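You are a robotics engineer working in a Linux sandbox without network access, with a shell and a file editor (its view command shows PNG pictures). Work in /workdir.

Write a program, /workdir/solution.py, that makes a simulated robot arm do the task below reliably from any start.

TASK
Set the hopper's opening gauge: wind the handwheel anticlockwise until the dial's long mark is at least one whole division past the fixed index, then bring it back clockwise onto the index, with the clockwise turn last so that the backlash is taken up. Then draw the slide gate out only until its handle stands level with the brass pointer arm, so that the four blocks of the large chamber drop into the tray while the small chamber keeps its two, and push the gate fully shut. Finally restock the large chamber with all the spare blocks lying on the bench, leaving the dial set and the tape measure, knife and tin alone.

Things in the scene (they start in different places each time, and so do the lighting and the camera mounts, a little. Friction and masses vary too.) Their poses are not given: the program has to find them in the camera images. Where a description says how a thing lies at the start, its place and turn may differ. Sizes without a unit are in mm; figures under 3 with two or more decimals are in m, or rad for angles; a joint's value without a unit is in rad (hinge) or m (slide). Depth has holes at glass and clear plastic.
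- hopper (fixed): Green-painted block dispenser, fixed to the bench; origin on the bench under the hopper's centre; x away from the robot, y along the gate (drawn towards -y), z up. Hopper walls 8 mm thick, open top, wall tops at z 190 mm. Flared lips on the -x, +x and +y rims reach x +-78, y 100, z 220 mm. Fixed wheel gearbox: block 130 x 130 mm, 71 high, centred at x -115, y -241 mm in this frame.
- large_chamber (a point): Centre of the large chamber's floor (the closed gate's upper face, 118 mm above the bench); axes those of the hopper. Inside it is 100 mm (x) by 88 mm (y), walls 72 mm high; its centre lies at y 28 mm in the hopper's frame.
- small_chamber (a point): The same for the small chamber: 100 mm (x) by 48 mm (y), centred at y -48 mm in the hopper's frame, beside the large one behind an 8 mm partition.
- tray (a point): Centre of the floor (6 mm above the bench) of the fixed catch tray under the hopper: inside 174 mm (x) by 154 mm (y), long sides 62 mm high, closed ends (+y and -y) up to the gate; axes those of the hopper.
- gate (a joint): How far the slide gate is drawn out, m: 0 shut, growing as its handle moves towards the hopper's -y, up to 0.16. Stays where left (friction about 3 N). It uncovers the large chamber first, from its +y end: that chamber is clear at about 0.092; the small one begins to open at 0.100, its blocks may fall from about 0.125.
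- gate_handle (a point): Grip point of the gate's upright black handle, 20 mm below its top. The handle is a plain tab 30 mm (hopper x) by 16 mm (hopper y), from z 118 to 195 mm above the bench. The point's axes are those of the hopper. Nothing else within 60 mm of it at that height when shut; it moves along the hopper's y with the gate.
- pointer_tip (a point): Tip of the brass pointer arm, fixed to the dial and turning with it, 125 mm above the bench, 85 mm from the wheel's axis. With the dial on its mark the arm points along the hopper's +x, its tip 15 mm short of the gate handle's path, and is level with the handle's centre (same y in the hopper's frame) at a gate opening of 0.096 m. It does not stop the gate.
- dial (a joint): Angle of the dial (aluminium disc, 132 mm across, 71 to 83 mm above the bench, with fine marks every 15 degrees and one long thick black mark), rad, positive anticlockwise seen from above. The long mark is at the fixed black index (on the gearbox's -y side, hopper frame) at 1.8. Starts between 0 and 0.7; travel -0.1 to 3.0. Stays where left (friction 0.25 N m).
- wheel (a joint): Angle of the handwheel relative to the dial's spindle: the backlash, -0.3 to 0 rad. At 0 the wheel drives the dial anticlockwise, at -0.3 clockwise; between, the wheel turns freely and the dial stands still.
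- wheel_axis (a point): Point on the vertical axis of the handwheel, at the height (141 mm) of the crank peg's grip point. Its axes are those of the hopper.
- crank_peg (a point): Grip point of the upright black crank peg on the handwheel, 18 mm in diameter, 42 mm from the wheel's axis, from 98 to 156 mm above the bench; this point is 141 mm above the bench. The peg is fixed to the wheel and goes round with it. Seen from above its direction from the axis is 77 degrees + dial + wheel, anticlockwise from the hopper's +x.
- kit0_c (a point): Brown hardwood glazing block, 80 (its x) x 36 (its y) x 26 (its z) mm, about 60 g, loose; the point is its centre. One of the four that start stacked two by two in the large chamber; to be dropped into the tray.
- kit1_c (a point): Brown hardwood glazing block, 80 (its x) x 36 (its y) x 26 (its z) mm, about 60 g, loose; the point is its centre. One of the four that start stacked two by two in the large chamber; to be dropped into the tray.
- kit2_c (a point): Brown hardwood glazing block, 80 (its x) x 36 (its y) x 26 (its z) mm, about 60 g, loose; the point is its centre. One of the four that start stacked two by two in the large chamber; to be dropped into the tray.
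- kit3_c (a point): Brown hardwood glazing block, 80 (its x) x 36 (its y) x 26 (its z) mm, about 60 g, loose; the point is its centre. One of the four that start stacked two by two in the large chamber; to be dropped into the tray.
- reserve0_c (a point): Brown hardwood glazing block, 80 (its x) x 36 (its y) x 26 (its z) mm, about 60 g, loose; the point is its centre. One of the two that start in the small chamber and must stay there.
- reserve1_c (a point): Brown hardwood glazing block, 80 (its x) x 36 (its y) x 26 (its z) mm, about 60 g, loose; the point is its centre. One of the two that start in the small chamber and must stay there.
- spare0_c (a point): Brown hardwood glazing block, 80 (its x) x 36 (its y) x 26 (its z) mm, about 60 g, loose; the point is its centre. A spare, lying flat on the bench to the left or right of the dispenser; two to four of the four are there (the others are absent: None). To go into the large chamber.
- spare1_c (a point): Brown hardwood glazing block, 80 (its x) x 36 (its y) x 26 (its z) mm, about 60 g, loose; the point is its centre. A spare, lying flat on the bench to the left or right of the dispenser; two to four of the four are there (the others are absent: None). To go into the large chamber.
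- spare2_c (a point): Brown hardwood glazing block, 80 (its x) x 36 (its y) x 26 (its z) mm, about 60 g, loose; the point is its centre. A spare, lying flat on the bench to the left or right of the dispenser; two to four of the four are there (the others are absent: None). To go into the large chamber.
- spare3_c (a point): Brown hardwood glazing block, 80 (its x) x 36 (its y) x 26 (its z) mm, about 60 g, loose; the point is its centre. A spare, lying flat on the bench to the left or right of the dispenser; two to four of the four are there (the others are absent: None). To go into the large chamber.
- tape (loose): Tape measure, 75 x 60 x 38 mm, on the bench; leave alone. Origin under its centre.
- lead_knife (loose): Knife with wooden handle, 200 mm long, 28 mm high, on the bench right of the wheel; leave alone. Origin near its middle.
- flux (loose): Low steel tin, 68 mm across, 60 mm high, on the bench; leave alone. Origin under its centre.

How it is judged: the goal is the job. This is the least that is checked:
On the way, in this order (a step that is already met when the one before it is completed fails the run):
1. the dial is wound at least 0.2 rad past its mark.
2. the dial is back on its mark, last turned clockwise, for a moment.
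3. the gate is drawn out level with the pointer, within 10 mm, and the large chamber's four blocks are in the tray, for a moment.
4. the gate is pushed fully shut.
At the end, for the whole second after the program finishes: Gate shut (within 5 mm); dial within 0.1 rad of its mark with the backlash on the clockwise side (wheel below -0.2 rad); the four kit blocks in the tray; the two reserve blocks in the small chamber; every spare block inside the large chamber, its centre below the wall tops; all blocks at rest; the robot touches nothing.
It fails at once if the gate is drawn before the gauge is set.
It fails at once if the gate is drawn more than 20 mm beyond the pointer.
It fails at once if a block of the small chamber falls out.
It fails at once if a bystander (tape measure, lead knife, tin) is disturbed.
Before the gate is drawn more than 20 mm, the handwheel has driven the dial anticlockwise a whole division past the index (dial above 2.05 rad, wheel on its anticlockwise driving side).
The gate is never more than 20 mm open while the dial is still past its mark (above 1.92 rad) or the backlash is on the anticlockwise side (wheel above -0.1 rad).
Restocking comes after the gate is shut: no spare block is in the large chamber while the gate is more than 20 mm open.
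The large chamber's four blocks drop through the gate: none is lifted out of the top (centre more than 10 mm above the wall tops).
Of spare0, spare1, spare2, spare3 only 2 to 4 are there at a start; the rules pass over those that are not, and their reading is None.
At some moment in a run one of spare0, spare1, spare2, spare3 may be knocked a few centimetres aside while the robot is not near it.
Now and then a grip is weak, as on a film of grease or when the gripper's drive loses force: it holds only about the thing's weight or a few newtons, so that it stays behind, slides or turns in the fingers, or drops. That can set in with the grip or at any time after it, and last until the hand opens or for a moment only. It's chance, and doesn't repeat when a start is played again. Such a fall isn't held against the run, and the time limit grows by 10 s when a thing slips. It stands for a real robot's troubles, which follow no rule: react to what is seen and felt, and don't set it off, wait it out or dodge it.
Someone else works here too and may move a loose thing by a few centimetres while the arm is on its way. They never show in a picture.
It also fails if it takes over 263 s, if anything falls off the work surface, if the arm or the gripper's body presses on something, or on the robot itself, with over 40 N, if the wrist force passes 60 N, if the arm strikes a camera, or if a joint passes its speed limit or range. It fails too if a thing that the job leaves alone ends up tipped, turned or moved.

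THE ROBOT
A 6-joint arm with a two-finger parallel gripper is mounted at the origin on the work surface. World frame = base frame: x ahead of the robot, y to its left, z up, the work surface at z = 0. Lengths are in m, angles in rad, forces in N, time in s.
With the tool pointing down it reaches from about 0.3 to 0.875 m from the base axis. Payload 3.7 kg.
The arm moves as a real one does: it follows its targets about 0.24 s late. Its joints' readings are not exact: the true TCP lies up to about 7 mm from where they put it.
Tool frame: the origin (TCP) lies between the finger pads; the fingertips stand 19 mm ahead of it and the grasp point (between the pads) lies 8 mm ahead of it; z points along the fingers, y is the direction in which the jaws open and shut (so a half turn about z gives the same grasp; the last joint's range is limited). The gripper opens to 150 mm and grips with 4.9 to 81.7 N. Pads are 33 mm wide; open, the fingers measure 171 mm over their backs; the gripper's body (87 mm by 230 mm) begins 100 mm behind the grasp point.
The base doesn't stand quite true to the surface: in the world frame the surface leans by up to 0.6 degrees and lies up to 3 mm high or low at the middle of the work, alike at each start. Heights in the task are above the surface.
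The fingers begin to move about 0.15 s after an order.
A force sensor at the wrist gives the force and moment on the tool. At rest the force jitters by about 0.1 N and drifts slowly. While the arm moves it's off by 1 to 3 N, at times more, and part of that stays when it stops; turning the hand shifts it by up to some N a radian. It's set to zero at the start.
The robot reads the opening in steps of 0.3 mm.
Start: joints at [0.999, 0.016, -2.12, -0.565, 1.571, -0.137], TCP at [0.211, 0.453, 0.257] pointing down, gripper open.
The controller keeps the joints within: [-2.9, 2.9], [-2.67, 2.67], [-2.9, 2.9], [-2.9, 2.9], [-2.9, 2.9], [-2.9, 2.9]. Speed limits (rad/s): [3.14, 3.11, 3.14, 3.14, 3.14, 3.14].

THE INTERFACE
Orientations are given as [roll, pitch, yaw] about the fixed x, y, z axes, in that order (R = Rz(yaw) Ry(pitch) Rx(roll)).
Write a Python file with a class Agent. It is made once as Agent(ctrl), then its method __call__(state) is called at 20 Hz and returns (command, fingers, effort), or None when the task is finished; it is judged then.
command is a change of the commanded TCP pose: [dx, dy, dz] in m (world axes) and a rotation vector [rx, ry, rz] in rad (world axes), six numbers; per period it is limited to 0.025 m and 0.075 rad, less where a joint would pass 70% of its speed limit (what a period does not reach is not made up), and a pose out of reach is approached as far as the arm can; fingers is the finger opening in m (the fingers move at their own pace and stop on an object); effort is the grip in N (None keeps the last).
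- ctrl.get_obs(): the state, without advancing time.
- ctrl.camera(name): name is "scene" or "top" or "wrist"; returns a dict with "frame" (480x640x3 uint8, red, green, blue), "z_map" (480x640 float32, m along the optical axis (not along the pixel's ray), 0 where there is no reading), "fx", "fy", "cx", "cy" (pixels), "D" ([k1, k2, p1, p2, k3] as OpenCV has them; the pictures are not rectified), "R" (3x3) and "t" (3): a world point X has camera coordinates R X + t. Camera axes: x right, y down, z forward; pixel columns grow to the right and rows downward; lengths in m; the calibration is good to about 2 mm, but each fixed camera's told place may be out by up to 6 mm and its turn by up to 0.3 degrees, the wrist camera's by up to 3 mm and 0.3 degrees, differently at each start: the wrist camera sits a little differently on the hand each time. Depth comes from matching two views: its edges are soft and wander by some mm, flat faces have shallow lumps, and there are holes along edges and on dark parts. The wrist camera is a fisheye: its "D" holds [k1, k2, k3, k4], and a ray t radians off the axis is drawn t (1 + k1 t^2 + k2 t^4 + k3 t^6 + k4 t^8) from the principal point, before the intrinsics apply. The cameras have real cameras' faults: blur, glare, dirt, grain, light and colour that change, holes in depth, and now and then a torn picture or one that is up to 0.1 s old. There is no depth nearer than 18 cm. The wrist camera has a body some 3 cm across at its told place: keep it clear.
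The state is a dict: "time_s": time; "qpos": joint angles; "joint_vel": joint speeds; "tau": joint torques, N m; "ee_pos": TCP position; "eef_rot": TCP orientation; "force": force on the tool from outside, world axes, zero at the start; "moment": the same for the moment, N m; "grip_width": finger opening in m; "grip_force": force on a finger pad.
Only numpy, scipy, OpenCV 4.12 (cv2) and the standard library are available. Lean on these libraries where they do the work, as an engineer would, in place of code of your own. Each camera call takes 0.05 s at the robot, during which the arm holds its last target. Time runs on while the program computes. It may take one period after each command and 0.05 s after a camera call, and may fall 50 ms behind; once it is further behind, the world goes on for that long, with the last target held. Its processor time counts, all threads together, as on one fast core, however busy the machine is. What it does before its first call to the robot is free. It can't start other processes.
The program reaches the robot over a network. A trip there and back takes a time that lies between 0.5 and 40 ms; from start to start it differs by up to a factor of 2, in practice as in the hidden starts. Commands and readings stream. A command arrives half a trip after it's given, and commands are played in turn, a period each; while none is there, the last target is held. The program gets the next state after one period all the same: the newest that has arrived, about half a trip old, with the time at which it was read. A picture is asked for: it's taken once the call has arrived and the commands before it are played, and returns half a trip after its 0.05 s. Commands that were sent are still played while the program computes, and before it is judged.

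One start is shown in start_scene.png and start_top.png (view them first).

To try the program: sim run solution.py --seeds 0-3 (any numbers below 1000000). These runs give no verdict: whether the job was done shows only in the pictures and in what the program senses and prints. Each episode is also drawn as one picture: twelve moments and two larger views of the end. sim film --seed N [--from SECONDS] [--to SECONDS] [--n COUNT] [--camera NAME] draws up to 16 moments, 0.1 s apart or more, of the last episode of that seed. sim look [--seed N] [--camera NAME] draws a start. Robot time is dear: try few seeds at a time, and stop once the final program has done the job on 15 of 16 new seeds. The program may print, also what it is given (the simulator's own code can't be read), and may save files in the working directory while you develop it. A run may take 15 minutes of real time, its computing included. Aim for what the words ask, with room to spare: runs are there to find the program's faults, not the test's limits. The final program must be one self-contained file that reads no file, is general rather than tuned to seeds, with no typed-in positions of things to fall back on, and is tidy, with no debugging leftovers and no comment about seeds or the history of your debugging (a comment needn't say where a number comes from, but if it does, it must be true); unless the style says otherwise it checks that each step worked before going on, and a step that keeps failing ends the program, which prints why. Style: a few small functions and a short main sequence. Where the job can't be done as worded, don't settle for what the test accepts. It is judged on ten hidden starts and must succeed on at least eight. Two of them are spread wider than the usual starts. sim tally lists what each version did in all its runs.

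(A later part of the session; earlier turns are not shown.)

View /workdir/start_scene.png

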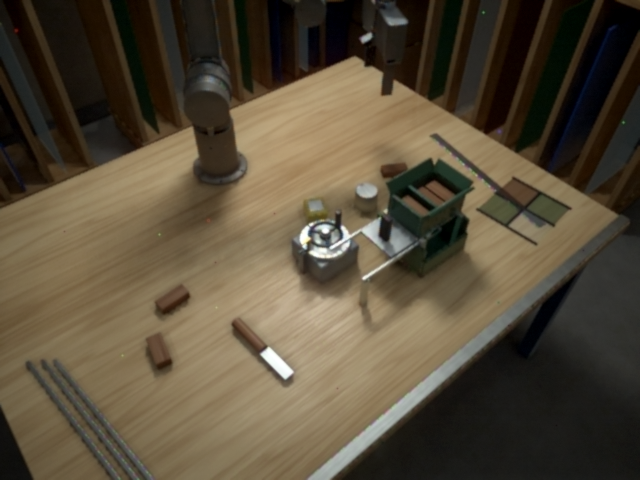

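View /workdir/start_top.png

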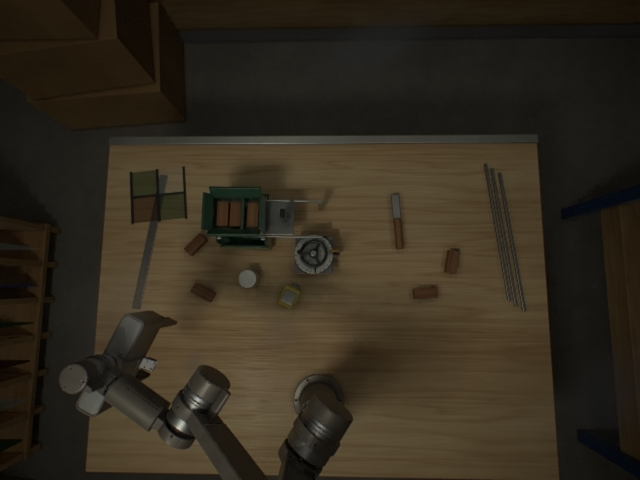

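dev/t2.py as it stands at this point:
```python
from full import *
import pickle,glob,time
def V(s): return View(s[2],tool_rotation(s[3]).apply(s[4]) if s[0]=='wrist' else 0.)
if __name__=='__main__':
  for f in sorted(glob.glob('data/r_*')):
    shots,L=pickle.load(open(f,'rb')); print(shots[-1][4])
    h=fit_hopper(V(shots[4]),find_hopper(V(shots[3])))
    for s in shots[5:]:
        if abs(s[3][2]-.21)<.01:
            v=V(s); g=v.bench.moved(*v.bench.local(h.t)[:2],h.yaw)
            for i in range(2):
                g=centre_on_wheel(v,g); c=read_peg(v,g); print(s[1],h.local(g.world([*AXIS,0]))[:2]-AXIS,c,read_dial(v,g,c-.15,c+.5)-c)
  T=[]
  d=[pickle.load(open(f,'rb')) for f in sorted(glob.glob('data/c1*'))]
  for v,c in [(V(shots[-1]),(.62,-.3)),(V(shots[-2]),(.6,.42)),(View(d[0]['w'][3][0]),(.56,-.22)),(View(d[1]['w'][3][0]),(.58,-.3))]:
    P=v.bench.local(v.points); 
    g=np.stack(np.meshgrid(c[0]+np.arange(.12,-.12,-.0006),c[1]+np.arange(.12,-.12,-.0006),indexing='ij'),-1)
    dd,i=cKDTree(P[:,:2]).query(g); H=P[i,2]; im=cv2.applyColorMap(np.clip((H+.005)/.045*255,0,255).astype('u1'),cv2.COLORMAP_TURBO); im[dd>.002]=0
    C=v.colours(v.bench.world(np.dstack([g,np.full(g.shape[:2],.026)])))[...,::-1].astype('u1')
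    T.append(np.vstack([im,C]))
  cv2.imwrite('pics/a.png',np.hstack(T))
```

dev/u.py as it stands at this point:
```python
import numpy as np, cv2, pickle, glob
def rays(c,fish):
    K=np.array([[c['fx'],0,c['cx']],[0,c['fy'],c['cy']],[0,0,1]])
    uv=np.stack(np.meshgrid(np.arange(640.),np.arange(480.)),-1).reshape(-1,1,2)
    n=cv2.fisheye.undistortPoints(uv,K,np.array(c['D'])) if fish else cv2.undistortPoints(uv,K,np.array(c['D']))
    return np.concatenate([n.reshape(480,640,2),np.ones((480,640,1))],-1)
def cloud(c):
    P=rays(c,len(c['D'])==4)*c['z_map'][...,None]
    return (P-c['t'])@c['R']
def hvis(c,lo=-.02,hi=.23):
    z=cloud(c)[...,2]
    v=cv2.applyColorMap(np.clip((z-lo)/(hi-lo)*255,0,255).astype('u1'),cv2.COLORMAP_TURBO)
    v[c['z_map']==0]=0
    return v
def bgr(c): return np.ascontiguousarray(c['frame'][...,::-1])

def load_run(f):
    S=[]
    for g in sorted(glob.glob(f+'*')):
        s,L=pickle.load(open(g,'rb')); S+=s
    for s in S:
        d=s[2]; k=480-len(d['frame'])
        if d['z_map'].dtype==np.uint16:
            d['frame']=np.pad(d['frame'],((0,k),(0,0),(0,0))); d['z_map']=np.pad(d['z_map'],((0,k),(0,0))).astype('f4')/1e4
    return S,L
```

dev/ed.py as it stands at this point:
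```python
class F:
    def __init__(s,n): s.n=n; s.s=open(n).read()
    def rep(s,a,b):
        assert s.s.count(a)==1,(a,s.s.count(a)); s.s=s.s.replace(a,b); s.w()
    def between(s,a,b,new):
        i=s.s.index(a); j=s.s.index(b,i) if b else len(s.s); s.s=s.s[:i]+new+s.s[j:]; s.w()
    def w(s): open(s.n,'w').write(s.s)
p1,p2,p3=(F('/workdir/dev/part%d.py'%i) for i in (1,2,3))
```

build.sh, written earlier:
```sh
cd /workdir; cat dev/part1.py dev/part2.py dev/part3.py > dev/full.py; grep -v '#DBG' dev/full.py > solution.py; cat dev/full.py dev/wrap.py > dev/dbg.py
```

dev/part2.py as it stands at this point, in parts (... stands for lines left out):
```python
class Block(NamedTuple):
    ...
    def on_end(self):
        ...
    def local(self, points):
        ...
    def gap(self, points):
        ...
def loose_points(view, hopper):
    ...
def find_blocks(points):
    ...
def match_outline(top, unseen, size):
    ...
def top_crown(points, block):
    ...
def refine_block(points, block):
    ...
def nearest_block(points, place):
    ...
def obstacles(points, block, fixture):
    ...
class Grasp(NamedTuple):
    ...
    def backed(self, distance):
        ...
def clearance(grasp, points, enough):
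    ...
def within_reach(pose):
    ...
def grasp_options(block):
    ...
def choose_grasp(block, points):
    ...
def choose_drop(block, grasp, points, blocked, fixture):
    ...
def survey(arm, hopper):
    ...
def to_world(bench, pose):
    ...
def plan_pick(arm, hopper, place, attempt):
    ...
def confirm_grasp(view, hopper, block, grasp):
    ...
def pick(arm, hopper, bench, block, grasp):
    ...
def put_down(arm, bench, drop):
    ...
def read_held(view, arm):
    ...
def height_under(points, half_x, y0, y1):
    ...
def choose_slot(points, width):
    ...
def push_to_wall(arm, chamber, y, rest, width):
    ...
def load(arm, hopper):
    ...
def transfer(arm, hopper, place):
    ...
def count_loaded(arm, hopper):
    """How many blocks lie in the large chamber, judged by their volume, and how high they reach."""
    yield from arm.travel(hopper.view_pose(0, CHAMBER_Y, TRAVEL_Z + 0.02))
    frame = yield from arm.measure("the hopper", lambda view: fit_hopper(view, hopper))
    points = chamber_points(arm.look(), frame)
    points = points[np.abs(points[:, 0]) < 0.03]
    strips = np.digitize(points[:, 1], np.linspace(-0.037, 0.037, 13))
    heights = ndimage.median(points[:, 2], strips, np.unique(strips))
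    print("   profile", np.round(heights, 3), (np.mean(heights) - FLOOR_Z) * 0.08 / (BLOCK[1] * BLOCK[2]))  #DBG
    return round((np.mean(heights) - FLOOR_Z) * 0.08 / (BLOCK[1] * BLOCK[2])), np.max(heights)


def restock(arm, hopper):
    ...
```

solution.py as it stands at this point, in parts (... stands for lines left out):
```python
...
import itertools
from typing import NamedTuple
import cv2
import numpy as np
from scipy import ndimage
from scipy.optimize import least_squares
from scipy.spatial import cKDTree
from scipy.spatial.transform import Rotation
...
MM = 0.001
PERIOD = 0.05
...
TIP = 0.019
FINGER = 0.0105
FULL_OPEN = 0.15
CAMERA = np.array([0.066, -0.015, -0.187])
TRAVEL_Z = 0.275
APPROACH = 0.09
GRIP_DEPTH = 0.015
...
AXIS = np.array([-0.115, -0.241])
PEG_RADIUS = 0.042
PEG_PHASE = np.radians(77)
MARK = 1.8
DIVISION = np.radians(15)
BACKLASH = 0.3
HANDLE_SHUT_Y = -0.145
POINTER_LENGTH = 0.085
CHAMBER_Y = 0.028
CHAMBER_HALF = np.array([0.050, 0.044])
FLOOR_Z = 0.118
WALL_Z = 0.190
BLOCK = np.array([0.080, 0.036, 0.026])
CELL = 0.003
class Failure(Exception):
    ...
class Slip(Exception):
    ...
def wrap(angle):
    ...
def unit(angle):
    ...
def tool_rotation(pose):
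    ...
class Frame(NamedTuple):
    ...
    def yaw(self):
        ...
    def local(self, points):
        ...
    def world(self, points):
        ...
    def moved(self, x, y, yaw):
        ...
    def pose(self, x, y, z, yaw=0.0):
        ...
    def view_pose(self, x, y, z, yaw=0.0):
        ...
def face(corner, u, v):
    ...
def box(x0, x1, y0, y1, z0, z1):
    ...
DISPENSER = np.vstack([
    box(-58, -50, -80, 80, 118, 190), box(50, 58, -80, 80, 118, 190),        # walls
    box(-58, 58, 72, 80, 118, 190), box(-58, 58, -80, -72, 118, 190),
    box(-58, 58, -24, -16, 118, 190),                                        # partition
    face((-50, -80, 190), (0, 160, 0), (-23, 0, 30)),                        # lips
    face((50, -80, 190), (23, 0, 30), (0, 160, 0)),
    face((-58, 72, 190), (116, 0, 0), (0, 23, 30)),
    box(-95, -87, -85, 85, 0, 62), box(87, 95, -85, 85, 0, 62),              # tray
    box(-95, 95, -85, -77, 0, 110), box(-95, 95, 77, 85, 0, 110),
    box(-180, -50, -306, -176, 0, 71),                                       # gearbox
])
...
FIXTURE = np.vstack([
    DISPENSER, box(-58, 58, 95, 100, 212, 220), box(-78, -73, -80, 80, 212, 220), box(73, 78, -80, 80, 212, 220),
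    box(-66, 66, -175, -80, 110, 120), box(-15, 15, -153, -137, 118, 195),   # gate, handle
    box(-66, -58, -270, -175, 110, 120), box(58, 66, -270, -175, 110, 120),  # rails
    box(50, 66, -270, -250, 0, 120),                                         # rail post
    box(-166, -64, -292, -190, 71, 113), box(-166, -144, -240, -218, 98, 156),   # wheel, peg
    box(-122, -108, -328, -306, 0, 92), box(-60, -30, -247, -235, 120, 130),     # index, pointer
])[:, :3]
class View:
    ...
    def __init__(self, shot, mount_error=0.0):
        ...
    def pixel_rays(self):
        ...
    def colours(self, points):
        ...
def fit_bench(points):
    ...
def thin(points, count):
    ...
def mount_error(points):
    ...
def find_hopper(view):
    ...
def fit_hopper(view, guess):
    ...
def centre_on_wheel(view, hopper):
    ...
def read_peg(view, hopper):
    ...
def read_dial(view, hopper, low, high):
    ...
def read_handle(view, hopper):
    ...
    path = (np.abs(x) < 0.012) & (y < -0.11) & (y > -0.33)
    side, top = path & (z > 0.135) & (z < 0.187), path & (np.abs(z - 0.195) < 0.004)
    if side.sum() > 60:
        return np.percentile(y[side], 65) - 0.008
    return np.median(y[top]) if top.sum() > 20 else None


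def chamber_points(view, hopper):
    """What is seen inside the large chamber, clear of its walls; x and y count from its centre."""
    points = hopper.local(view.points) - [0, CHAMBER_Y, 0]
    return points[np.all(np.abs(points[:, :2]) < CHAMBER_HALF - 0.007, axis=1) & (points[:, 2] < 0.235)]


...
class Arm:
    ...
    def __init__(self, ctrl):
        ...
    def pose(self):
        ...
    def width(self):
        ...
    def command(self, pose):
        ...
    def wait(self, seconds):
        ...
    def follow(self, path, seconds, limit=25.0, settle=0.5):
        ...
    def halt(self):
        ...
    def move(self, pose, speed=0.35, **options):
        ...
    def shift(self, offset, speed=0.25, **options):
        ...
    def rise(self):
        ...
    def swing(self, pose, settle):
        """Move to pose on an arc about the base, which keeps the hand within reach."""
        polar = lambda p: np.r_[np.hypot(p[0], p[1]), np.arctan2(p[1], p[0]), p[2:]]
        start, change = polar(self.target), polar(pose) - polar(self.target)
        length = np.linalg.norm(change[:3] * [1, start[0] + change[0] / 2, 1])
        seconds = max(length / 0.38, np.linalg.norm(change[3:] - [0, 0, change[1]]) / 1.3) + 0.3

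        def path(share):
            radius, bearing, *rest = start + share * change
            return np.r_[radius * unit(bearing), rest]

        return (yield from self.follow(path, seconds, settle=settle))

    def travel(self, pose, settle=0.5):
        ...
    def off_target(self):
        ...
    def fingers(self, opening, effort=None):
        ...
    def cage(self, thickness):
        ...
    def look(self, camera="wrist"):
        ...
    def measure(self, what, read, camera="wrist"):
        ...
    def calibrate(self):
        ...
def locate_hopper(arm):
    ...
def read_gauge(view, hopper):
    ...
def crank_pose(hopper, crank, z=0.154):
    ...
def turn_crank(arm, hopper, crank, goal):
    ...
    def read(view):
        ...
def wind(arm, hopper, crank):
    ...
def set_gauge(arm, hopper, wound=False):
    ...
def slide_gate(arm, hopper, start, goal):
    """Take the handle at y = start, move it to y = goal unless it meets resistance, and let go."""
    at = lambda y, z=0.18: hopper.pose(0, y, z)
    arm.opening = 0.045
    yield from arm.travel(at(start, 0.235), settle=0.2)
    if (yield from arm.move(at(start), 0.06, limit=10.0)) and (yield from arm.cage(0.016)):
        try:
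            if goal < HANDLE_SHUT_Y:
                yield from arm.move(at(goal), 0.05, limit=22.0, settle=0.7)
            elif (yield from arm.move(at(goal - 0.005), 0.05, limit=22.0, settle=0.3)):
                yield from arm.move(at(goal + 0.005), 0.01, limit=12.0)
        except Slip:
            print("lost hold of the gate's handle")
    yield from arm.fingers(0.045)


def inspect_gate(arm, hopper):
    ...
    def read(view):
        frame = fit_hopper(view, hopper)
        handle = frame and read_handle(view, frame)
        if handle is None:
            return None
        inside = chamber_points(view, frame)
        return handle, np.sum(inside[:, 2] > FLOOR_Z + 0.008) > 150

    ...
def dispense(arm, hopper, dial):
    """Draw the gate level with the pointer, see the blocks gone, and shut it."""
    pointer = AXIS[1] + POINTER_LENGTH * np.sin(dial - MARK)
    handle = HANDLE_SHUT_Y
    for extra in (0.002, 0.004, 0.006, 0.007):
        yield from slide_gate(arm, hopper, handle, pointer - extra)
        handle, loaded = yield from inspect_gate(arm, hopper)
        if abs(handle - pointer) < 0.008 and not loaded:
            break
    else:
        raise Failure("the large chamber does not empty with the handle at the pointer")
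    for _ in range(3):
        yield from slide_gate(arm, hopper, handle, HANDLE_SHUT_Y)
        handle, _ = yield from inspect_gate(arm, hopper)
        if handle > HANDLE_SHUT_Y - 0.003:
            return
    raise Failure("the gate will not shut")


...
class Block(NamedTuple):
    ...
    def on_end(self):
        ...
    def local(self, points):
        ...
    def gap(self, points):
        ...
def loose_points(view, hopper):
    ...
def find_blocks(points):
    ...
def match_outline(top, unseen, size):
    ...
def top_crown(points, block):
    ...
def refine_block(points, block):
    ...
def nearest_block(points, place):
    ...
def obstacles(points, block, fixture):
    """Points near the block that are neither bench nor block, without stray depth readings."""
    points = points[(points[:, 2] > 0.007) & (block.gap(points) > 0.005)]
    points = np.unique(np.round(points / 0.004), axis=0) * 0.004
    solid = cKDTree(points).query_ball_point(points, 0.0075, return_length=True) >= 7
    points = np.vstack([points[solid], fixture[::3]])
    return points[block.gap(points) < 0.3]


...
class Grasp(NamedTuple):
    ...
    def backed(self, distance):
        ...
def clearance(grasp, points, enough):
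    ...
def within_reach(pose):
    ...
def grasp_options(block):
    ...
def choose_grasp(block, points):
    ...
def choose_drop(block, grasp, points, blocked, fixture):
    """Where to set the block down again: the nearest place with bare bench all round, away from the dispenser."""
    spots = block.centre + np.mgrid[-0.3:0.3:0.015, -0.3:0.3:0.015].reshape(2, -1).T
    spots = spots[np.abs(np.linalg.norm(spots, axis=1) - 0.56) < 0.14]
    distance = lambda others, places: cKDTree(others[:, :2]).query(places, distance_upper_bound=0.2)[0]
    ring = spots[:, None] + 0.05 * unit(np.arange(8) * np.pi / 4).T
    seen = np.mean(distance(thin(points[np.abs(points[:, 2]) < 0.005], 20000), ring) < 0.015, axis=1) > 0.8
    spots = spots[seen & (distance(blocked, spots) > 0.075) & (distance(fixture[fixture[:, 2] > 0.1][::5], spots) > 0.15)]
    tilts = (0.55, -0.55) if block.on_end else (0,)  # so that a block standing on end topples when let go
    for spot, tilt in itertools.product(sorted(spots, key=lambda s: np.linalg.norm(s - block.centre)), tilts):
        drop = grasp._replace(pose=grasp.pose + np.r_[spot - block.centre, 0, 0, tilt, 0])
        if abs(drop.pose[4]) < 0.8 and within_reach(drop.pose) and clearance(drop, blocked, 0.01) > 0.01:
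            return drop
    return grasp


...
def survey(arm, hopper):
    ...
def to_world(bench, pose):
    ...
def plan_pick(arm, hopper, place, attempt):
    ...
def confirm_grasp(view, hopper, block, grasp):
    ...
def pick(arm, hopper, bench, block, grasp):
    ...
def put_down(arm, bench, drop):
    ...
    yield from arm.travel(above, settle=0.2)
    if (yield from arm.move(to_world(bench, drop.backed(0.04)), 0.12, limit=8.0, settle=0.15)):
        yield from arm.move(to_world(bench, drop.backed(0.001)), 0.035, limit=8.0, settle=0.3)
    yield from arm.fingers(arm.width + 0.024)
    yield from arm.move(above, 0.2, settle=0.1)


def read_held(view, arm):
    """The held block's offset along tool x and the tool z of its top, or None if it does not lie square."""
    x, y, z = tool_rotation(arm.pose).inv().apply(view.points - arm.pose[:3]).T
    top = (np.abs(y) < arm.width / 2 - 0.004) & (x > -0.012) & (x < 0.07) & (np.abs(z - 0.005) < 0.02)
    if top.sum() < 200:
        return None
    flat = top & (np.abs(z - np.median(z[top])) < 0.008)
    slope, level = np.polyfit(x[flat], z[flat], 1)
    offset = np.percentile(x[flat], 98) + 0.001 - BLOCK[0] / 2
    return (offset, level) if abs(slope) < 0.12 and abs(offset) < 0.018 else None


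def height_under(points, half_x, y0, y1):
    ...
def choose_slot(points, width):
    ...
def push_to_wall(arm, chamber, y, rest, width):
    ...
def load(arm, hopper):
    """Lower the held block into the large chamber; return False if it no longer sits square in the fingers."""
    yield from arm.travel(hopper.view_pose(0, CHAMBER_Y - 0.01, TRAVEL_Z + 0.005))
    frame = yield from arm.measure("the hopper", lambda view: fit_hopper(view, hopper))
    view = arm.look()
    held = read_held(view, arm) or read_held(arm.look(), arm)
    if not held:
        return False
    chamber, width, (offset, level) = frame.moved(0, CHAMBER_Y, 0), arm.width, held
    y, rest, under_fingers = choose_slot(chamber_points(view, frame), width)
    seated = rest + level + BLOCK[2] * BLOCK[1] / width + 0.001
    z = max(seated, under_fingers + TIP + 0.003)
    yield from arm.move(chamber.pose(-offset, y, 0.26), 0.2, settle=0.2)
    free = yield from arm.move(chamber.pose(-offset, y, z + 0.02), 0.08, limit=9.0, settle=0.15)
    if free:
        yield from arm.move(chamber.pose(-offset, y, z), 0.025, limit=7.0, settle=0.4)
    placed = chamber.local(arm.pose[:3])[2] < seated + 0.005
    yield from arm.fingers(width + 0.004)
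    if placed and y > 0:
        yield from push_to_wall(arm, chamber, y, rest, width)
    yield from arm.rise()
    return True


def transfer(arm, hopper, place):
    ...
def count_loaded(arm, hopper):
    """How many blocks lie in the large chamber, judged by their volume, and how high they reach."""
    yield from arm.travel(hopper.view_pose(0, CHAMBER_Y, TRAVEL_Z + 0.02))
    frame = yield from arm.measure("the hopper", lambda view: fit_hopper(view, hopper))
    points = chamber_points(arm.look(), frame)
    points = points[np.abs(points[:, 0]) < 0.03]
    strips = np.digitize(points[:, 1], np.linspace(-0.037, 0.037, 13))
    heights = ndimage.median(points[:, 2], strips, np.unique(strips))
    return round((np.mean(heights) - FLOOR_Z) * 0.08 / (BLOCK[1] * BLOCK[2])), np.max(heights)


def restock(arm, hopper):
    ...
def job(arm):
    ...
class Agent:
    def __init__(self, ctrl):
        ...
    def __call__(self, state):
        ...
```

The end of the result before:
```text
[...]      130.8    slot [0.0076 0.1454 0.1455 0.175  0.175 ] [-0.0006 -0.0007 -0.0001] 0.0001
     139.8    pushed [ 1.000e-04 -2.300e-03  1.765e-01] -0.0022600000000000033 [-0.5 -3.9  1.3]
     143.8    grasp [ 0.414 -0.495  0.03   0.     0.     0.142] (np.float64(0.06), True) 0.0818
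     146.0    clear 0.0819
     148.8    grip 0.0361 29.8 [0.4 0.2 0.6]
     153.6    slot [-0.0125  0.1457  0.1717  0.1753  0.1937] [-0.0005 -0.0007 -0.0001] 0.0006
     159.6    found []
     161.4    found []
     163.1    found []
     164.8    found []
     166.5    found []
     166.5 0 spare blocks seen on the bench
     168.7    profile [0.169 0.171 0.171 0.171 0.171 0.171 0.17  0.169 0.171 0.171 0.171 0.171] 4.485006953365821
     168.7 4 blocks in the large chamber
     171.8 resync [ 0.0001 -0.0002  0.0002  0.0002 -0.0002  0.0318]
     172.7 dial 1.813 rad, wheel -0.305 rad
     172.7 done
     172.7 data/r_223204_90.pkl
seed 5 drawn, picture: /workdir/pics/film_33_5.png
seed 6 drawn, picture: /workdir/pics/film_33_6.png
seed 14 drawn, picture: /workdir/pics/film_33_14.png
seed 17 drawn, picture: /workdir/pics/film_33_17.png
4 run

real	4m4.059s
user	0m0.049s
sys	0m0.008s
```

```bash
cd /workdir; cat > dev/t5.py <<'E'
from t2 import *
from u import load_run
import full,sys; full.print=lambda *a:None
T=[]
for f in sorted(glob.glob('data/r_*.pkl'))[-8:]:
    S,L=load_run(f); h=fit_hopper(V(S[4]),find_hopper(V(S[3])))
    for s in S[5:]:
        if abs(s[3][2]-.29)<.008 and s[1]>22: break
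    v=V(s); P=h.local(v.points); P=P[P[:,2]<.13]
    g=np.stack(np.meshgrid(np.arange(.07,-.07,-.0007),np.arange(.09,-.05,-.0007),indexing='ij'),-1)
    dd,i=cKDTree(P[:,:2]).query(g); im=cv2.applyColorMap(np.clip(P[i,2]/.12*255,0,255).astype('u1'),cv2.COLORMAP_TURBO); im[dd>.002]=0
    C=v.colours(h.world(np.dstack([g,np.full(g.shape[:2],.08)])))[...,::-1]; C=(C*80/C.mean()).clip(0,255).astype('u1')
    T.append(np.vstack([im,C]))
cv2.imwrite('pics/a.png',np.hstack(T))
E
python3 dev/t5.py
```

View /workdir/pics/a.png

View /workdir/pics/film_33_17.png

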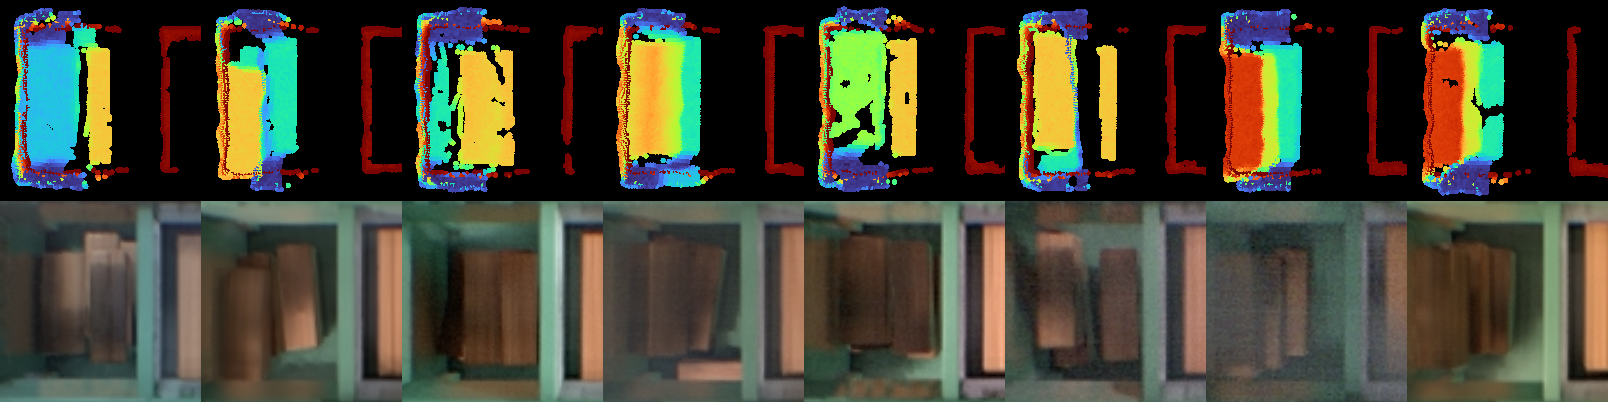

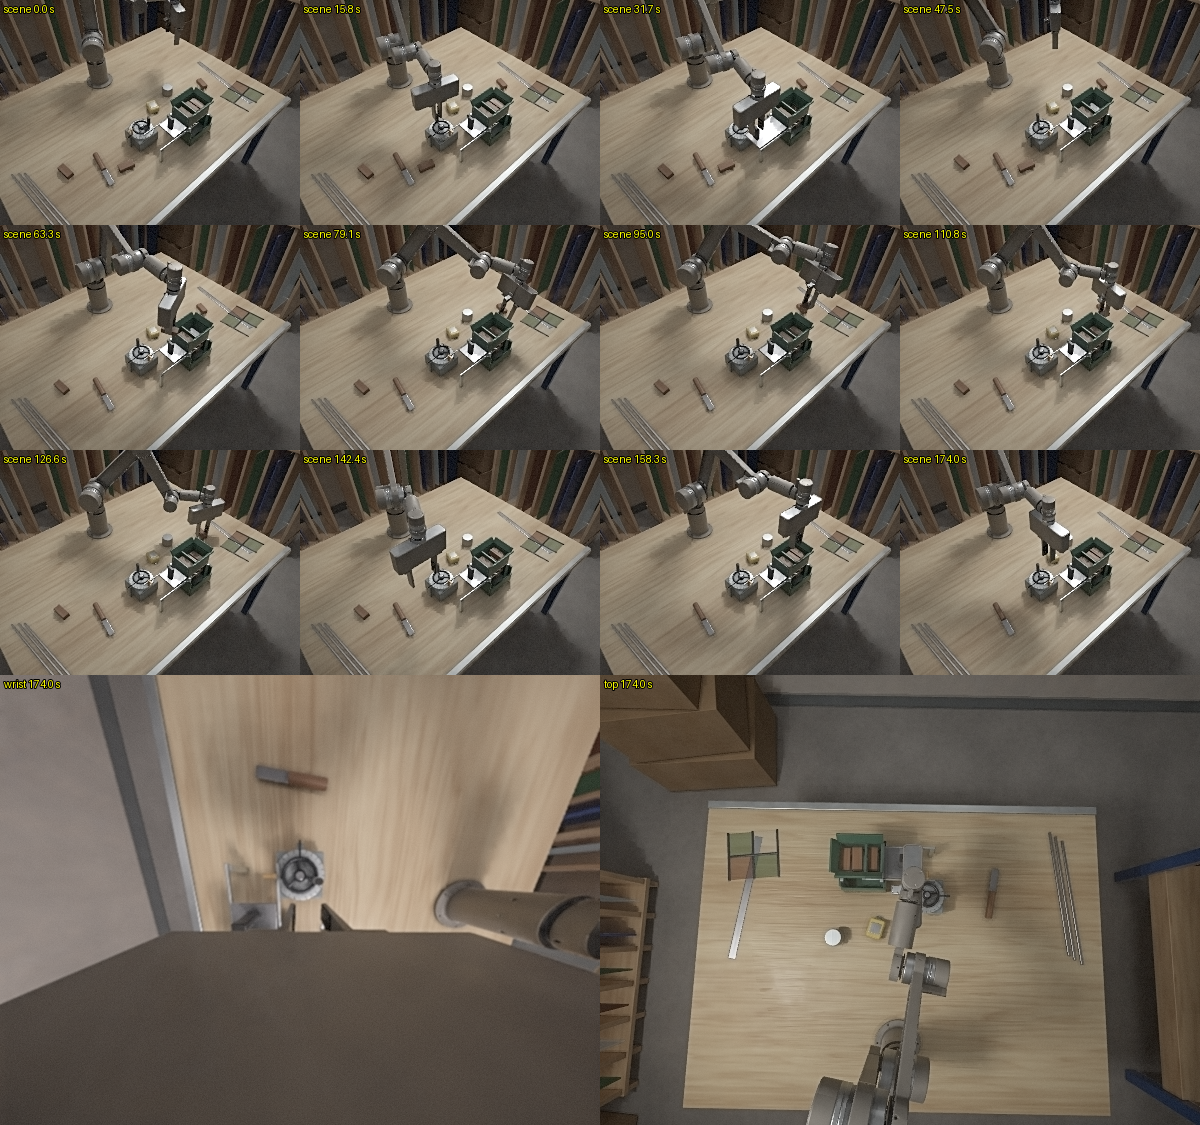

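```bash
cd /workdir/dev; python3 - <<'E'
from ed import *
p1.rep("seconds = max(length / 0.38, np.linalg.norm(change[3:] - [0, 0, change[1]]) / 1.3) + 0.3","turn = max(np.linalg.norm(change[3:]), abs(change[5] - change[1]))\n        seconds = max(length / 0.38, turn / 1.3) + 0.3")
p2.rep("return round((np.mean(heights) - FLOOR_Z) * 0.08 /","return round((np.mean(heights) - FLOOR_Z) * 0.076 /")
p2.rep("FLOOR_Z) * 0.08 / (BLOCK[1] * BLOCK[2]))  #DBG","FLOOR_Z) * 0.076 / (BLOCK[1] * BLOCK[2]))  #DBG")
E
cd ..; sh dev/build.sh
for v in 0.3 0.12; do
cat solution.py > dev/exp.py; cat >> dev/exp.py <<E
def job(arm):
    arm.calibrate()
    hopper = yield from locate_hopper(arm)
    at = lambda y, z=0.18: hopper.pose(0, y, z)
    arm.opening = 0.045
    yield from arm.travel(at(HANDLE_SHUT_Y, 0.235), settle=0.2)
    yield from arm.move(at(HANDLE_SHUT_Y), 0.06, limit=10.0)
    yield from arm.cage(0.016)
    print((yield from arm.move(at(-0.243), $v, limit=22.0, settle=0.7)))
    yield from arm.fingers(0.045)
    yield from arm.travel(hopper.view_pose(0, 0.028, 0.29))
    v=arm.look(); P=chamber_points(v,hopper); P=P[abs(P[:,0])<.03]
    s=np.digitize(P[:,1],np.linspace(-.037,.037,9))
    print($v, round(HANDLE_SHUT_Y-read_handle(v,hopper),4), (np.array(ndimage.median(P[:,2],s,np.unique(s)))*1000).round(), np.percentile(P[:,2],98).round(3))
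E
sim run dev/exp.py --seeds 6,17,20,21 | grep -v drawn; done
```

```text
seed 6: ran (12.74 s, 0.05 s of it while the program computed)
  peaks (forces smoothed over 0.04 s; joint_speed as a share of its limit): {'wrist_N': 8.44, 'joint_speed': 0.21}
  printed:
    True
    0.3 0.0974 [ 5.  5. 24. 31. 32. 56. 91. 93.] 0.094
seed 17: ran (12.96 s)
  peaks (forces smoothed over 0.04 s; joint_speed as a share of its limit): {'wrist_N': 7.32, 'joint_speed': 0.21}
  printed:
    True
    0.3 0.0969 [15. 31. 31. 31. 25. 30. 47. 68.] 0.069
seed 20: ran (13.08 s, 0.06 s of it while the program computed)
  peaks (forces smoothed over 0.04 s; joint_speed as a share of its limit): {'wrist_N': 10.85, 'joint_speed': 0.25}
  printed:
    True
    0.3 0.0955 [32. 31. 32. 33. 61. 56. 41. 41.] 0.065
seed 21: ran (12.79 s, 0.06 s of it while the program computed)
  peaks (forces smoothed over 0.04 s; joint_speed as a share of its limit): {'wrist_N': 7.71, 'joint_speed': 0.24}
  printed:
    True
    0.3 0.0954 [ 6.  6.  7. 31. 32. 58. 91. 93.] 0.094
4 run
seed 6: ran (13.25 s, 0.06 s of it while the program computed)
  peaks (forces smoothed over 0.04 s; joint_speed as a share of its limit): {'wrist_N': 8.66, 'joint_speed': 0.21}
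  printed:
    True
    0.12 0.0973 [  5.   5.   6.  77.  78.  87. 110. 111.] 0.115
seed 17: ran (13.46 s)
  peaks (forces smoothed over 0.04 s; joint_speed as a share of its limit): {'wrist_N': 6.13, 'joint_speed': 0.21}
  printed:
    True
    0.12 0.0974 [18. 40. 42. 40. 40. 67. 78. 84.] 0.085
seed 20: ran (13.57 s, 0.05 s of it while the program computed)
  peaks (forces smoothed over 0.04 s; joint_speed as a share of its limit): {'wrist_N': 11.21, 'joint_speed': 0.25}
  printed:
    True
    0.12 0.0958 [31. 31. 14.  7. 41. 76. 77. 77.] 0.078
seed 21: ran (13.28 s, 0.05 s of it while the program computed)
  peaks (forces smoothed over 0.04 s; joint_speed as a share of its limit): {'wrist_N': 6.78, 'joint_speed': 0.24}
  printed:
    True
    0.12 0.0949 [44. 46. 53. 58. 49. 40. 43. 47.] 0.061
4 run
```

```bash
cd /workdir; cat > dev/exp_tail.py <<'E'
def job(arm):
    arm.calibrate()
    hopper = yield from locate_hopper(arm)
    at = lambda y, z=0.18: hopper.pose(0, y, z)
    arm.opening = 0.045
    yield from arm.travel(at(HANDLE_SHUT_Y, 0.235), settle=0.2)
    yield from arm.move(at(HANDLE_SHUT_Y), 0.06, limit=10.0)
    yield from arm.cage(0.016)
    if MODE<1: yield from arm.move(at(-0.243), MODE, limit=22.0, settle=0.7)
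    else:
        for y in np.linspace(HANDLE_SHUT_Y,-.243,MODE+1)[1:]: yield arm.command(at(y))
        Y=[]
        for i in range(14):
            yield arm.command(at(-.243)); Y.append(HANDLE_SHUT_Y-hopper.local(arm.pose[:3])[1])
        print((np.array(Y)*1000).round())
    yield from arm.fingers(0.045)
    yield from arm.travel(hopper.view_pose(0, 0.028, 0.29))
    v=arm.look(); P=chamber_points(v,hopper); P=P[abs(P[:,0])<.03]
    s=np.digitize(P[:,1],np.linspace(-.037,.037,9)); top=np.percentile(P[:,2],98)
    print('RES',MODE, round(HANDLE_SHUT_Y-read_handle(v,hopper),4), (np.array(ndimage.median(P[:,2],s,np.unique(s)))*1000).round(), top.round(3))
    if top>.107:
        yield from slide_gate(arm,hopper,-.242,HANDLE_SHUT_Y)
        print('RES shut',(yield from inspect_gate(arm,hopper)))
E
(cat solution.py dev/exp_tail.py; echo MODE=0.12) > dev/exp.py; sim run dev/exp.py --seeds 6 | grep -E "RES|peaks"
(cat solution.py dev/exp_tail.py; echo MODE=5) > dev/exp.py; sim run dev/exp.py --seeds 6,17,20-25 | grep -vE "drawn|printed|ran"
```

```text
  peaks (forces smoothed over 0.04 s; joint_speed as a share of its limit): {'wrist_N': 30.59, 'joint_speed': 0.21}; upsets: ['spare0 knocked at 19.1 s']
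    RES 0.12 0.0975 [  5.   5.   6.  64.  77.  80. 111. 112.] 0.114
    RES shut (np.float64(-0.1697059951877413), np.False_)
  peaks (forces smoothed over 0.04 s; joint_speed as a share of its limit): {'wrist_N': 9.28, 'joint_speed': 0.21}
    [27. 42. 57. 69. 78. 84. 88. 91. 93. 94. 95. 95. 96. 96.]
    RES 5 0.097 [ 6. 41. 42. 41. 28. 31. 31. 31.] 0.043
  peaks (forces smoothed over 0.04 s; joint_speed as a share of its limit): {'wrist_N': 9.03, 'joint_speed': 0.21}
    [28. 43. 57. 70. 79. 85. 89. 91. 93. 94. 95. 95. 96. 96.]
    RES 5 0.0961 [41. 41. 42. 41. 32. 32. 32. 31.] 0.043
  peaks (forces smoothed over 0.04 s; joint_speed as a share of its limit): {'wrist_N': 11.21, 'joint_speed': 0.25}
    [28. 43. 58. 70. 79. 84. 88. 91. 93. 94. 95. 95. 96. 96.]
    RES 5 0.0952 [ 7. 40. 41. 40.  6.  6. 40. 41.] 0.043
  peaks (forces smoothed over 0.04 s; joint_speed as a share of its limit): {'wrist_N': 9.34, 'joint_speed': 0.24}
    [29. 44. 58. 70. 79. 85. 89. 91. 93. 94. 95. 95. 96. 96.]
    RES 5 0.0946 [56. 33. 41. 41. 28. 31. 31. 32.] 0.057
  peaks (forces smoothed over 0.04 s; joint_speed as a share of its limit): {'wrist_N': 9.5, 'joint_speed': 0.23}
    [30. 45. 60. 71. 80. 85. 89. 91. 93. 94. 95. 95. 96. 96.]
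    RES 5 0.0954 [51. 46. 41. 41. 40. 31. 31. 31.] 0.054
  peaks (forces smoothed over 0.04 s; joint_speed as a share of its limit): {'wrist_N': 9.18, 'joint_speed': 0.23}
    [29. 44. 58. 70. 79. 85. 89. 91. 93. 94. 95. 96. 96. 96.]
    RES 5 0.0944 [54. 50. 43. 41. 41. 41. 41. 41.] 0.056
  peaks (forces smoothed over 0.04 s; joint_speed as a share of its limit): {'wrist_N': 9.41, 'joint_speed': 0.24}
    [28. 43. 58. 70. 78. 84. 88. 91. 93. 94. 95. 95. 96. 96.]
    RES 5 0.0945 [57. 55. 40. 41. 40. 30. 31. 31.] 0.058
  peaks (forces smoothed over 0.04 s; joint_speed as a share of its limit): {'wrist_N': 9.05, 'joint_speed': 0.23}
    [28. 42. 57. 69. 78. 84. 88. 91. 93. 94. 95. 95. 96. 96.]
    RES 5 0.095 [41. 40. 41. 41. 30. 31. 31. 31.] 0.042
8 run
```

```bash
cd /workdir/dev; python3 - <<'E'
from ed import *
p1.rep('''                yield from arm.move(at(goal), 0.05, limit=22.0, settle=0.7)
''','''                # Drawn briskly, the blocks fall flat; drawn slowly they topple into a pile that can jam the gate.
                for y in np.linspace(start, goal, 6)[1:]:
                    yield arm.command(at(y))
                yield from arm.move(at(goal), limit=22.0)
''')
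p1.rep("(0.002, 0.004, 0.006, 0.007)","(0.003, 0.005, 0.006, 0.007)")
p2.rep("np.mgrid[-0.3:0.3:0.015, -0.3:0.3:0.015]","np.mgrid[-0.21:0.22:0.015, -0.21:0.22:0.015]")
p2.rep("return points[block.gap(points) < 0.3]","return points[block.gap(points) < 0.32]")
p2.rep("def read_held(view, arm):","def read_held(points, arm):")
p2.rep("inv().apply(view.points - arm.pose[:3]).T\n    top","inv().apply(points - arm.pose[:3]).T\n    top")
p2.rep("abs(offset) < 0.018","abs(offset) < 0.009")
p2.rep('''    view = arm.look()
    held = read_held(view, arm) or read_held(arm.look(), arm)
''','''    points = np.vstack([arm.look().points for _ in range(2)])
    held = read_held(points, arm)
''')
p2.rep("choose_slot(chamber_points(view, frame), width)","choose_slot(chamber_points(points, frame), width)")
p2.rep("chamber_points(arm.look(), frame)","chamber_points(arm.look().points, frame)")
p1.rep("def chamber_points(view, hopper):","def chamber_points(points, hopper):")
p1.rep("points = hopper.local(view.points) - [0, CHAMBER_Y, 0]","points = hopper.local(points) - [0, CHAMBER_Y, 0]")
p1.rep("chamber_points(view, frame)","chamber_points(view.points, frame)")
p2.rep('''    placed = chamber.local(arm.pose[:3])[2] < seated + 0.005
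''','''    short = chamber.local(arm.pose[:3])[2] - seated
    if short > 0.025 and rest + short > WALL_Z - 0.003:  # caught on the rim
        return False
''')
p2.rep("if placed and y > 0:","if short < 0.005 and y > 0:")
p2.rep("return False if it no longer sits square in the fingers.","return False, still holding it, if it will not go in squarely.")
E
cd ..; sh dev/build.sh
cat > dev/inj.py <<'E'
_B=Agent
class Agent(_B):
    n=0; until=0; armed=True
    def __call__(s,st):
        r=_B.__call__(s,st)
        if r is None: return r
        a=s.arm; t=st['time_s']; blk=a.held and a.held[0]>0.01
        if not blk: s.armed=True
        z=st['ee_pos'][2]
        if blk and s.armed and t>s.until+2:
            if not hasattr(s,'t0') or s.t0 is None: s.t0=t
            go=(s.n==0 and z>.27 and t-s.t0>2.45) or (s.n==1 and .16<z<.23 and t-s.t0>4.8)
            if go: s.n+=1; s.until=t+.3; s.armed=False; print('INJECT',np.round(st['ee_pos'],3))
        if not blk: s.t0=None
        if t<s.until: return r[0],.06,r[2]
        return r
E
cat dev/dbg.py dev/inj.py > dev/dbg2.py;  time sim run dev/dbg2.py --seeds 30-33 > log1.txt; grep -v -E "centre|   dial|again|release|found|clear" log1.txt
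```

```text
seed 30: ran (132.98 s, 0.34 s of it while the program computed)
  peaks (forces smoothed over 0.04 s; joint_speed as a share of its limit): {'wrist_N': 30.39, 'joint_speed': 0.41}
  printed:
       5.8 dial 0.309 rad, wheel -0.130 rad
      20.3 dial 1.816 rad, wheel -0.315 rad
      29.9 gate 0.0943 893 0 [0.014 0.032 0.041]
      37.8 contact 37.775 [ 7.3 -7.7 -7. ] [ 0.6011  0.0115  0.1772 -0.004  -0.0016  0.0791]
      40.6 gate -0.0007 2400 0 [0.116 0.117 0.119]
      48.8 3 spare blocks seen on the bench
      50.1    grasp [ 0.556 -0.415  0.03   0.     0.     0.744] (np.float64(0.06), True) 0.0501
      55.4    grip 0.0358 30.0 [0.3 0.2 0.5]
      57.9 INJECT [ 0.559 -0.403  0.274]
      59.3 a block slipped from the fingers
      61.5    grasp [ 0.542  0.399  0.03   0.     0.    -0.634] (np.float64(0.06), True) 0.0329
      66.9    grip 0.0358 30.0 [ 0.7 -0.   0.7]
      70.6    held 4294 0.011 0.0057 0.001 0.0358
      70.6    slot [0.0076 0.1184 0.1185 0.1513 0.1513] [ 0.      0.0001 -0.0009] 0.0011
      72.5 INJECT [0.586 0.192 0.23 ]
      72.8 contact 72.8 [-21.9 -23.9  37.3] [ 0.5876  0.1892  0.2057 -0.0089 -0.0075  0.0812]
      76.0    grasp [0.406 0.298 0.03  0.    0.    0.548] (np.float64(0.06), True) 0.0052
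      81.3    grip 0.0358 30.0 [0.  0.5 1.4]
      84.7    held 4295 0.012 0.0052 0.0008 0.0358
      84.7    slot [0.0076 0.1443 0.1435 0.1766 0.1766] [-0.     -0.     -0.0008] 0.0013
      93.3 contact 93.3 [ 0.1 -7.6 -0.4] [ 0.588   0.177   0.1727 -0.0041 -0.0018  0.0809]
      93.7    pushed [ 0.0005 -0.0069  0.1756] -0.0022600000000000033 [ 0.4 -6.1 -0. ]
     102.6 1 spare blocks seen on the bench
     104.0    grasp [ 0.754 -0.324  0.03   0.     0.     1.071] (np.float64(0.06), True) 0.0825
     109.6    grip 0.0358 30.0 [-0.1  0.8  0.5]
     113.9    held 4190 0.008 0.006 0.0001 0.0358
     113.9    slot [-0.0126  0.1452  0.1741  0.1784  0.1961] [-0.      0.     -0.0008] 0.0008
     126.5 0 spare blocks seen on the bench
     128.7    profile [0.167 0.169 0.171 0.173 0.171 0.153 0.159 0.169 0.173 0.169 0.166 0.162] 3.956032095894532
     128.7 4 blocks in the large chamber
     131.6 dial 1.808 rad, wheel -0.295 rad
     131.6 done
     131.6 data/r_223622_342.pkl
seed 31: ran (146.03 s, 3.95 s of it while the program computed)
  peaks (forces smoothed over 0.04 s; joint_speed as a share of its limit): {'wrist_N': 21.72, 'joint_speed': 0.39}; upsets: ['spare3 knocked at 34.4 s', 'spare2 was moved 18 mm at 52.7 s']
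  printed:
       6.2 dial 0.599 rad, wheel -0.105 rad
      20.4 dial 1.822 rad, wheel -0.305 rad
      30.0 gate 0.0944 969 0 [0.029 0.033 0.043]
      38.1 contact 38.15 [  4.3 -11.1  -6.7] [ 0.6837 -0.0793  0.1794 -0.0064 -0.0009  0.0357]
      41.0 gate -0.0011 2408 0 [0.116 0.117 0.119]
      49.6 2 spare blocks seen on the bench
      51.2    grasp [ 0.415 -0.382  0.03   0.     0.     0.613] (np.float64(0.06), True) 0.0827
      55.9    grasp [ 0.416 -0.364  0.03   0.     0.     0.624] (np.float64(0.06), True) 0.0742
      61.2    grip 0.0358 29.9 [-0.8 -0.2  1.5]
      63.6 INJECT [ 0.432 -0.347  0.276]
      65.1 a block slipped from the fingers
      67.1    grasp [ 0.489  0.332  0.03   0.     0.    -0.489] (np.float64(0.06), True) 0.0232
      72.3    grip 0.0358 30.0 [-1.  -1.5  1.2]
      76.0    held 4363 0.016 0.0055 0.0015 0.0358
      76.0    slot [0.0076 0.1184 0.1183 0.1511 0.1511] [-0.0001  0.0002 -0.0002] -0.0007
      77.8 INJECT [0.676 0.101 0.227]
      78.2 contact 78.15 [ -6.4 -14.4  16.1] [ 0.676   0.1001  0.2053 -0.0027 -0.0029  0.0369]
      88.1 1 spare blocks seen on the bench
      89.3    grasp None None 0.0
      90.5    grasp None None 0.0
      91.7    grasp None None 0.0
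     100.2 1 spare blocks seen on the bench
     102.5    grasp None None 0.0
     103.7    grasp None None 0.0
     104.8    grasp None None 0.0
     113.4 1 spare blocks seen on the bench
     115.8    grasp None None 0.0
     117.0    grasp None None 0.0
     118.2    grasp None None 0.0
     126.6 1 spare blocks seen on the bench
     129.0    grasp None None 0.0
     130.1    grasp None None 0.0
     131.2    grasp None None 0.0
     139.6 1 spare blocks seen on the bench
     142.0    grasp None None 0.0
     143.2    grasp None None 0.0
     144.3    grasp None None 0.0
     144.3 stopped: a spare block cannot be brought into the chamber
     144.3 data/r_223687_347.pkl
seed 32: ran (127.74 s, 0.29 s of it while the program computed)
  peaks (forces smoothed over 0.04 s; joint_speed as a share of its limit): {'wrist_N': 28.72, 'joint_speed': 0.4}; upsets: ['spare1 knocked at 22.3 s']
  printed:
       6.3 dial 0.208 rad, wheel -0.180 rad
      21.0 dial 1.813 rad, wheel -0.295 rad
      30.6 gate 0.0954 767 0 [0.005 0.031 0.033]
      38.7 contact 38.7 [  5.5 -10.8  -5. ] [ 0.688  -0.1215  0.1803 -0.0052 -0.0016 -0.0151]
      41.5 gate -0.0015 2370 0 [0.116 0.117 0.119]
      50.2 3 spare blocks seen on the bench
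      51.4    no block
      52.3    no block
      53.2    no block
      56.1    grasp [ 0.394  0.323  0.03   0.     0.    -1.408] (np.float64(0.06), True) 0.057
      62.0    grip 0.0358 30.0 [-0.5  0.4  1.6]
      64.5 INJECT [0.415 0.311 0.276]
      65.8 a block slipped from the fingers
      67.0    grasp [ 0.526  0.305  0.03   0.     0.    -1.43 ] (np.float64(0.06), True) 0.0203
      72.9    grip 0.0358 30.0 [-0.7  0.9  1.3]
      77.3    held 4285 0.017 0.0058 0.0013 0.0358
      77.3    slot [0.0076 0.1184 0.1184 0.1514 0.1514] [-0.0004  0.     -0.0006] 0.0031
      79.2 INJECT [0.689 0.059 0.229]
      79.5 contact 79.475 [ -5.7 -13.8  13.5] [ 0.6892  0.0587  0.2067 -0.0021 -0.0025 -0.0101]
      89.5 1 spare blocks seen on the bench
      92.5    grasp [ 0.604  0.331  0.03   0.     0.    -1.393] (np.float64(0.06), True) 0.0898
      98.3    grip 0.0358 30.0 [-0.4  1.   0.8]
     102.7    held 4258 0.018 0.0058 0.001 0.0358
     102.7    slot [0.0076 0.1441 0.1428 0.1771 0.1771] [-0.0004 -0.0001 -0.0006] 0.002
     111.3 contact 111.3333 [-0.1 -7.1 -0.3] [ 0.6901  0.0465  0.1759 -0.0037 -0.0017 -0.0118]
     111.7    pushed [ 0.0003 -0.0048  0.1758] -0.0022600000000000033 [-0.9 -5.1 -0.1]
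     121.2 0 spare blocks seen on the bench
     123.4    profile [0.117 0.117 0.117 0.14  0.143 0.143 0.152 0.171 0.171 0.17  0.168 0.166] 2.4332279444970104
     123.4 2 blocks in the large chamber
     126.3 dial 1.816 rad, wheel -0.295 rad
     126.3 done
     126.3 data/r_223612_345.pkl
seed 33: ran (177.87 s, 0.38 s of it while the program computed)
  peaks (forces smoothed over 0.04 s; joint_speed as a share of its limit): {'wrist_N': 33.82, 'joint_speed': 0.41}; upsets: ['spare1 knocked at 55.1 s', 'spare1 was moved 18 mm at 67.6 s']
  printed:
       5.9 dial 0.612 rad, wheel -0.105 rad
      21.2 dial 1.812 rad, wheel -0.320 rad
      30.8 gate 0.0959 907 0 [0.025 0.032 0.042]
      39.2 contact 39.25 [  1.1 -11.9   2.4] [ 0.6563  0.0386  0.1771 -0.0088 -0.0021 -0.0369]
      42.1 gate -0.0011 2386 0 [0.116 0.118 0.119]
      50.5 3 spare blocks seen on the bench
      53.5    grasp [0.325 0.404 0.03  0.    0.    1.07 ] (np.float64(0.06), True) 0.0234
      59.2    grip 0.0358 29.9 [-0.7 -0.7  1.3]
      61.7 INJECT [0.356 0.391 0.276]
      63.0 a block slipped from the fingers
      65.6    grasp [ 0.422 -0.392  0.03   0.     0.     1.019] (np.float64(0.06), True) 0.0409
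      71.2    grasp [ 0.441 -0.389  0.03   0.     0.     0.984] (np.float64(0.06), True) 0.0304
      76.7    grip 0.0361 29.7 [-0.2  0.2  1.1]
      81.3    held 4279 0.004 0.0052 0.0003 0.0361
      81.3    slot [0.0075 0.1187 0.1189 0.1508 0.1508] [-0.0005 -0.     -0.0005] 0.001
      83.1 INJECT [0.661 0.218 0.23 ]
      83.5 contact 83.475 [ -8.5 -23.4  21.5] [ 0.6628  0.2162  0.2051 -0.0074 -0.007  -0.0318]
      86.9    grasp [0.442 0.417 0.03  0.    0.    1.466] (np.float64(0.104), False) 0.0109
      93.0    grip 0.0799 30.0 [-0.4 -0.4  1.1]
     103.9    grasp [ 0.472  0.463  0.03   0.     0.    -0.111] (np.float64(0.06), True) 0.0341
     108.9    grip 0.0358 30.0 [ 0.2 -0.7  0.7]
     112.6    held 4405 0.01 0.0045 0.0012 0.0358
     112.6    slot [0.0076 0.1444 0.1449 0.1761 0.1761] [-0.0006  0.     -0.0005] 0.0007
     121.7    pushed [ 0.0003 -0.0011  0.1761] -0.0022600000000000033 [ 0.3 -0.9  0. ]
     131.1 2 spare blocks seen on the bench
     133.7    grasp [ 0.458  0.366  0.03   0.     0.    -0.129] (np.float64(0.06), True) 0.053
     138.8    grip 0.0358 30.0 [-0.  -1.1  1.2]
     139.8 a block slipped from the fingers
     142.9    grasp [ 0.458  0.368  0.03   0.     0.    -0.126] (np.float64(0.06), True) 0.053
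     147.9    grip 0.0358 30.0 [ 0.2 -1.2  1.1]
     151.3    held 4365 0.011 0.0047 0.001 0.0358
     151.3    slot [0.0076 0.1523 0.1547 0.1842 0.1842] [-0.0004 -0.     -0.0006] 0.0022
     158.5 contact 158.5417 [-3.1 -1.5  8.2] [ 6.607e-01  1.853e-01  1.864e-01 -3.000e-04 -1.800e-03 -3.170e-02]
     161.2    no block
     162.2    no block
     163.1    no block
     171.3 0 spare blocks seen on the bench
     173.5    profile [0.118 0.143 0.15  0.17  0.172 0.174 0.176 0.178 0.174 0.156 0.154 0.154] 3.4063446473290946
     173.5 3 blocks in the large chamber
     176.4 dial 1.810 rad, wheel -0.315 rad
     176.4 done
     176.4 data/r_223695_349.pkl
seed 30 drawn, picture: /workdir/pics/film_54_30.png
seed 31 drawn, picture: /workdir/pics/film_54_31.png
seed 32 drawn, picture: /workdir/pics/film_54_32.png
seed 33 drawn, picture: /workdir/pics/film_54_33.png
4 run

real	4m19.856s
user	0m0.045s
sys	0m0.006s
```

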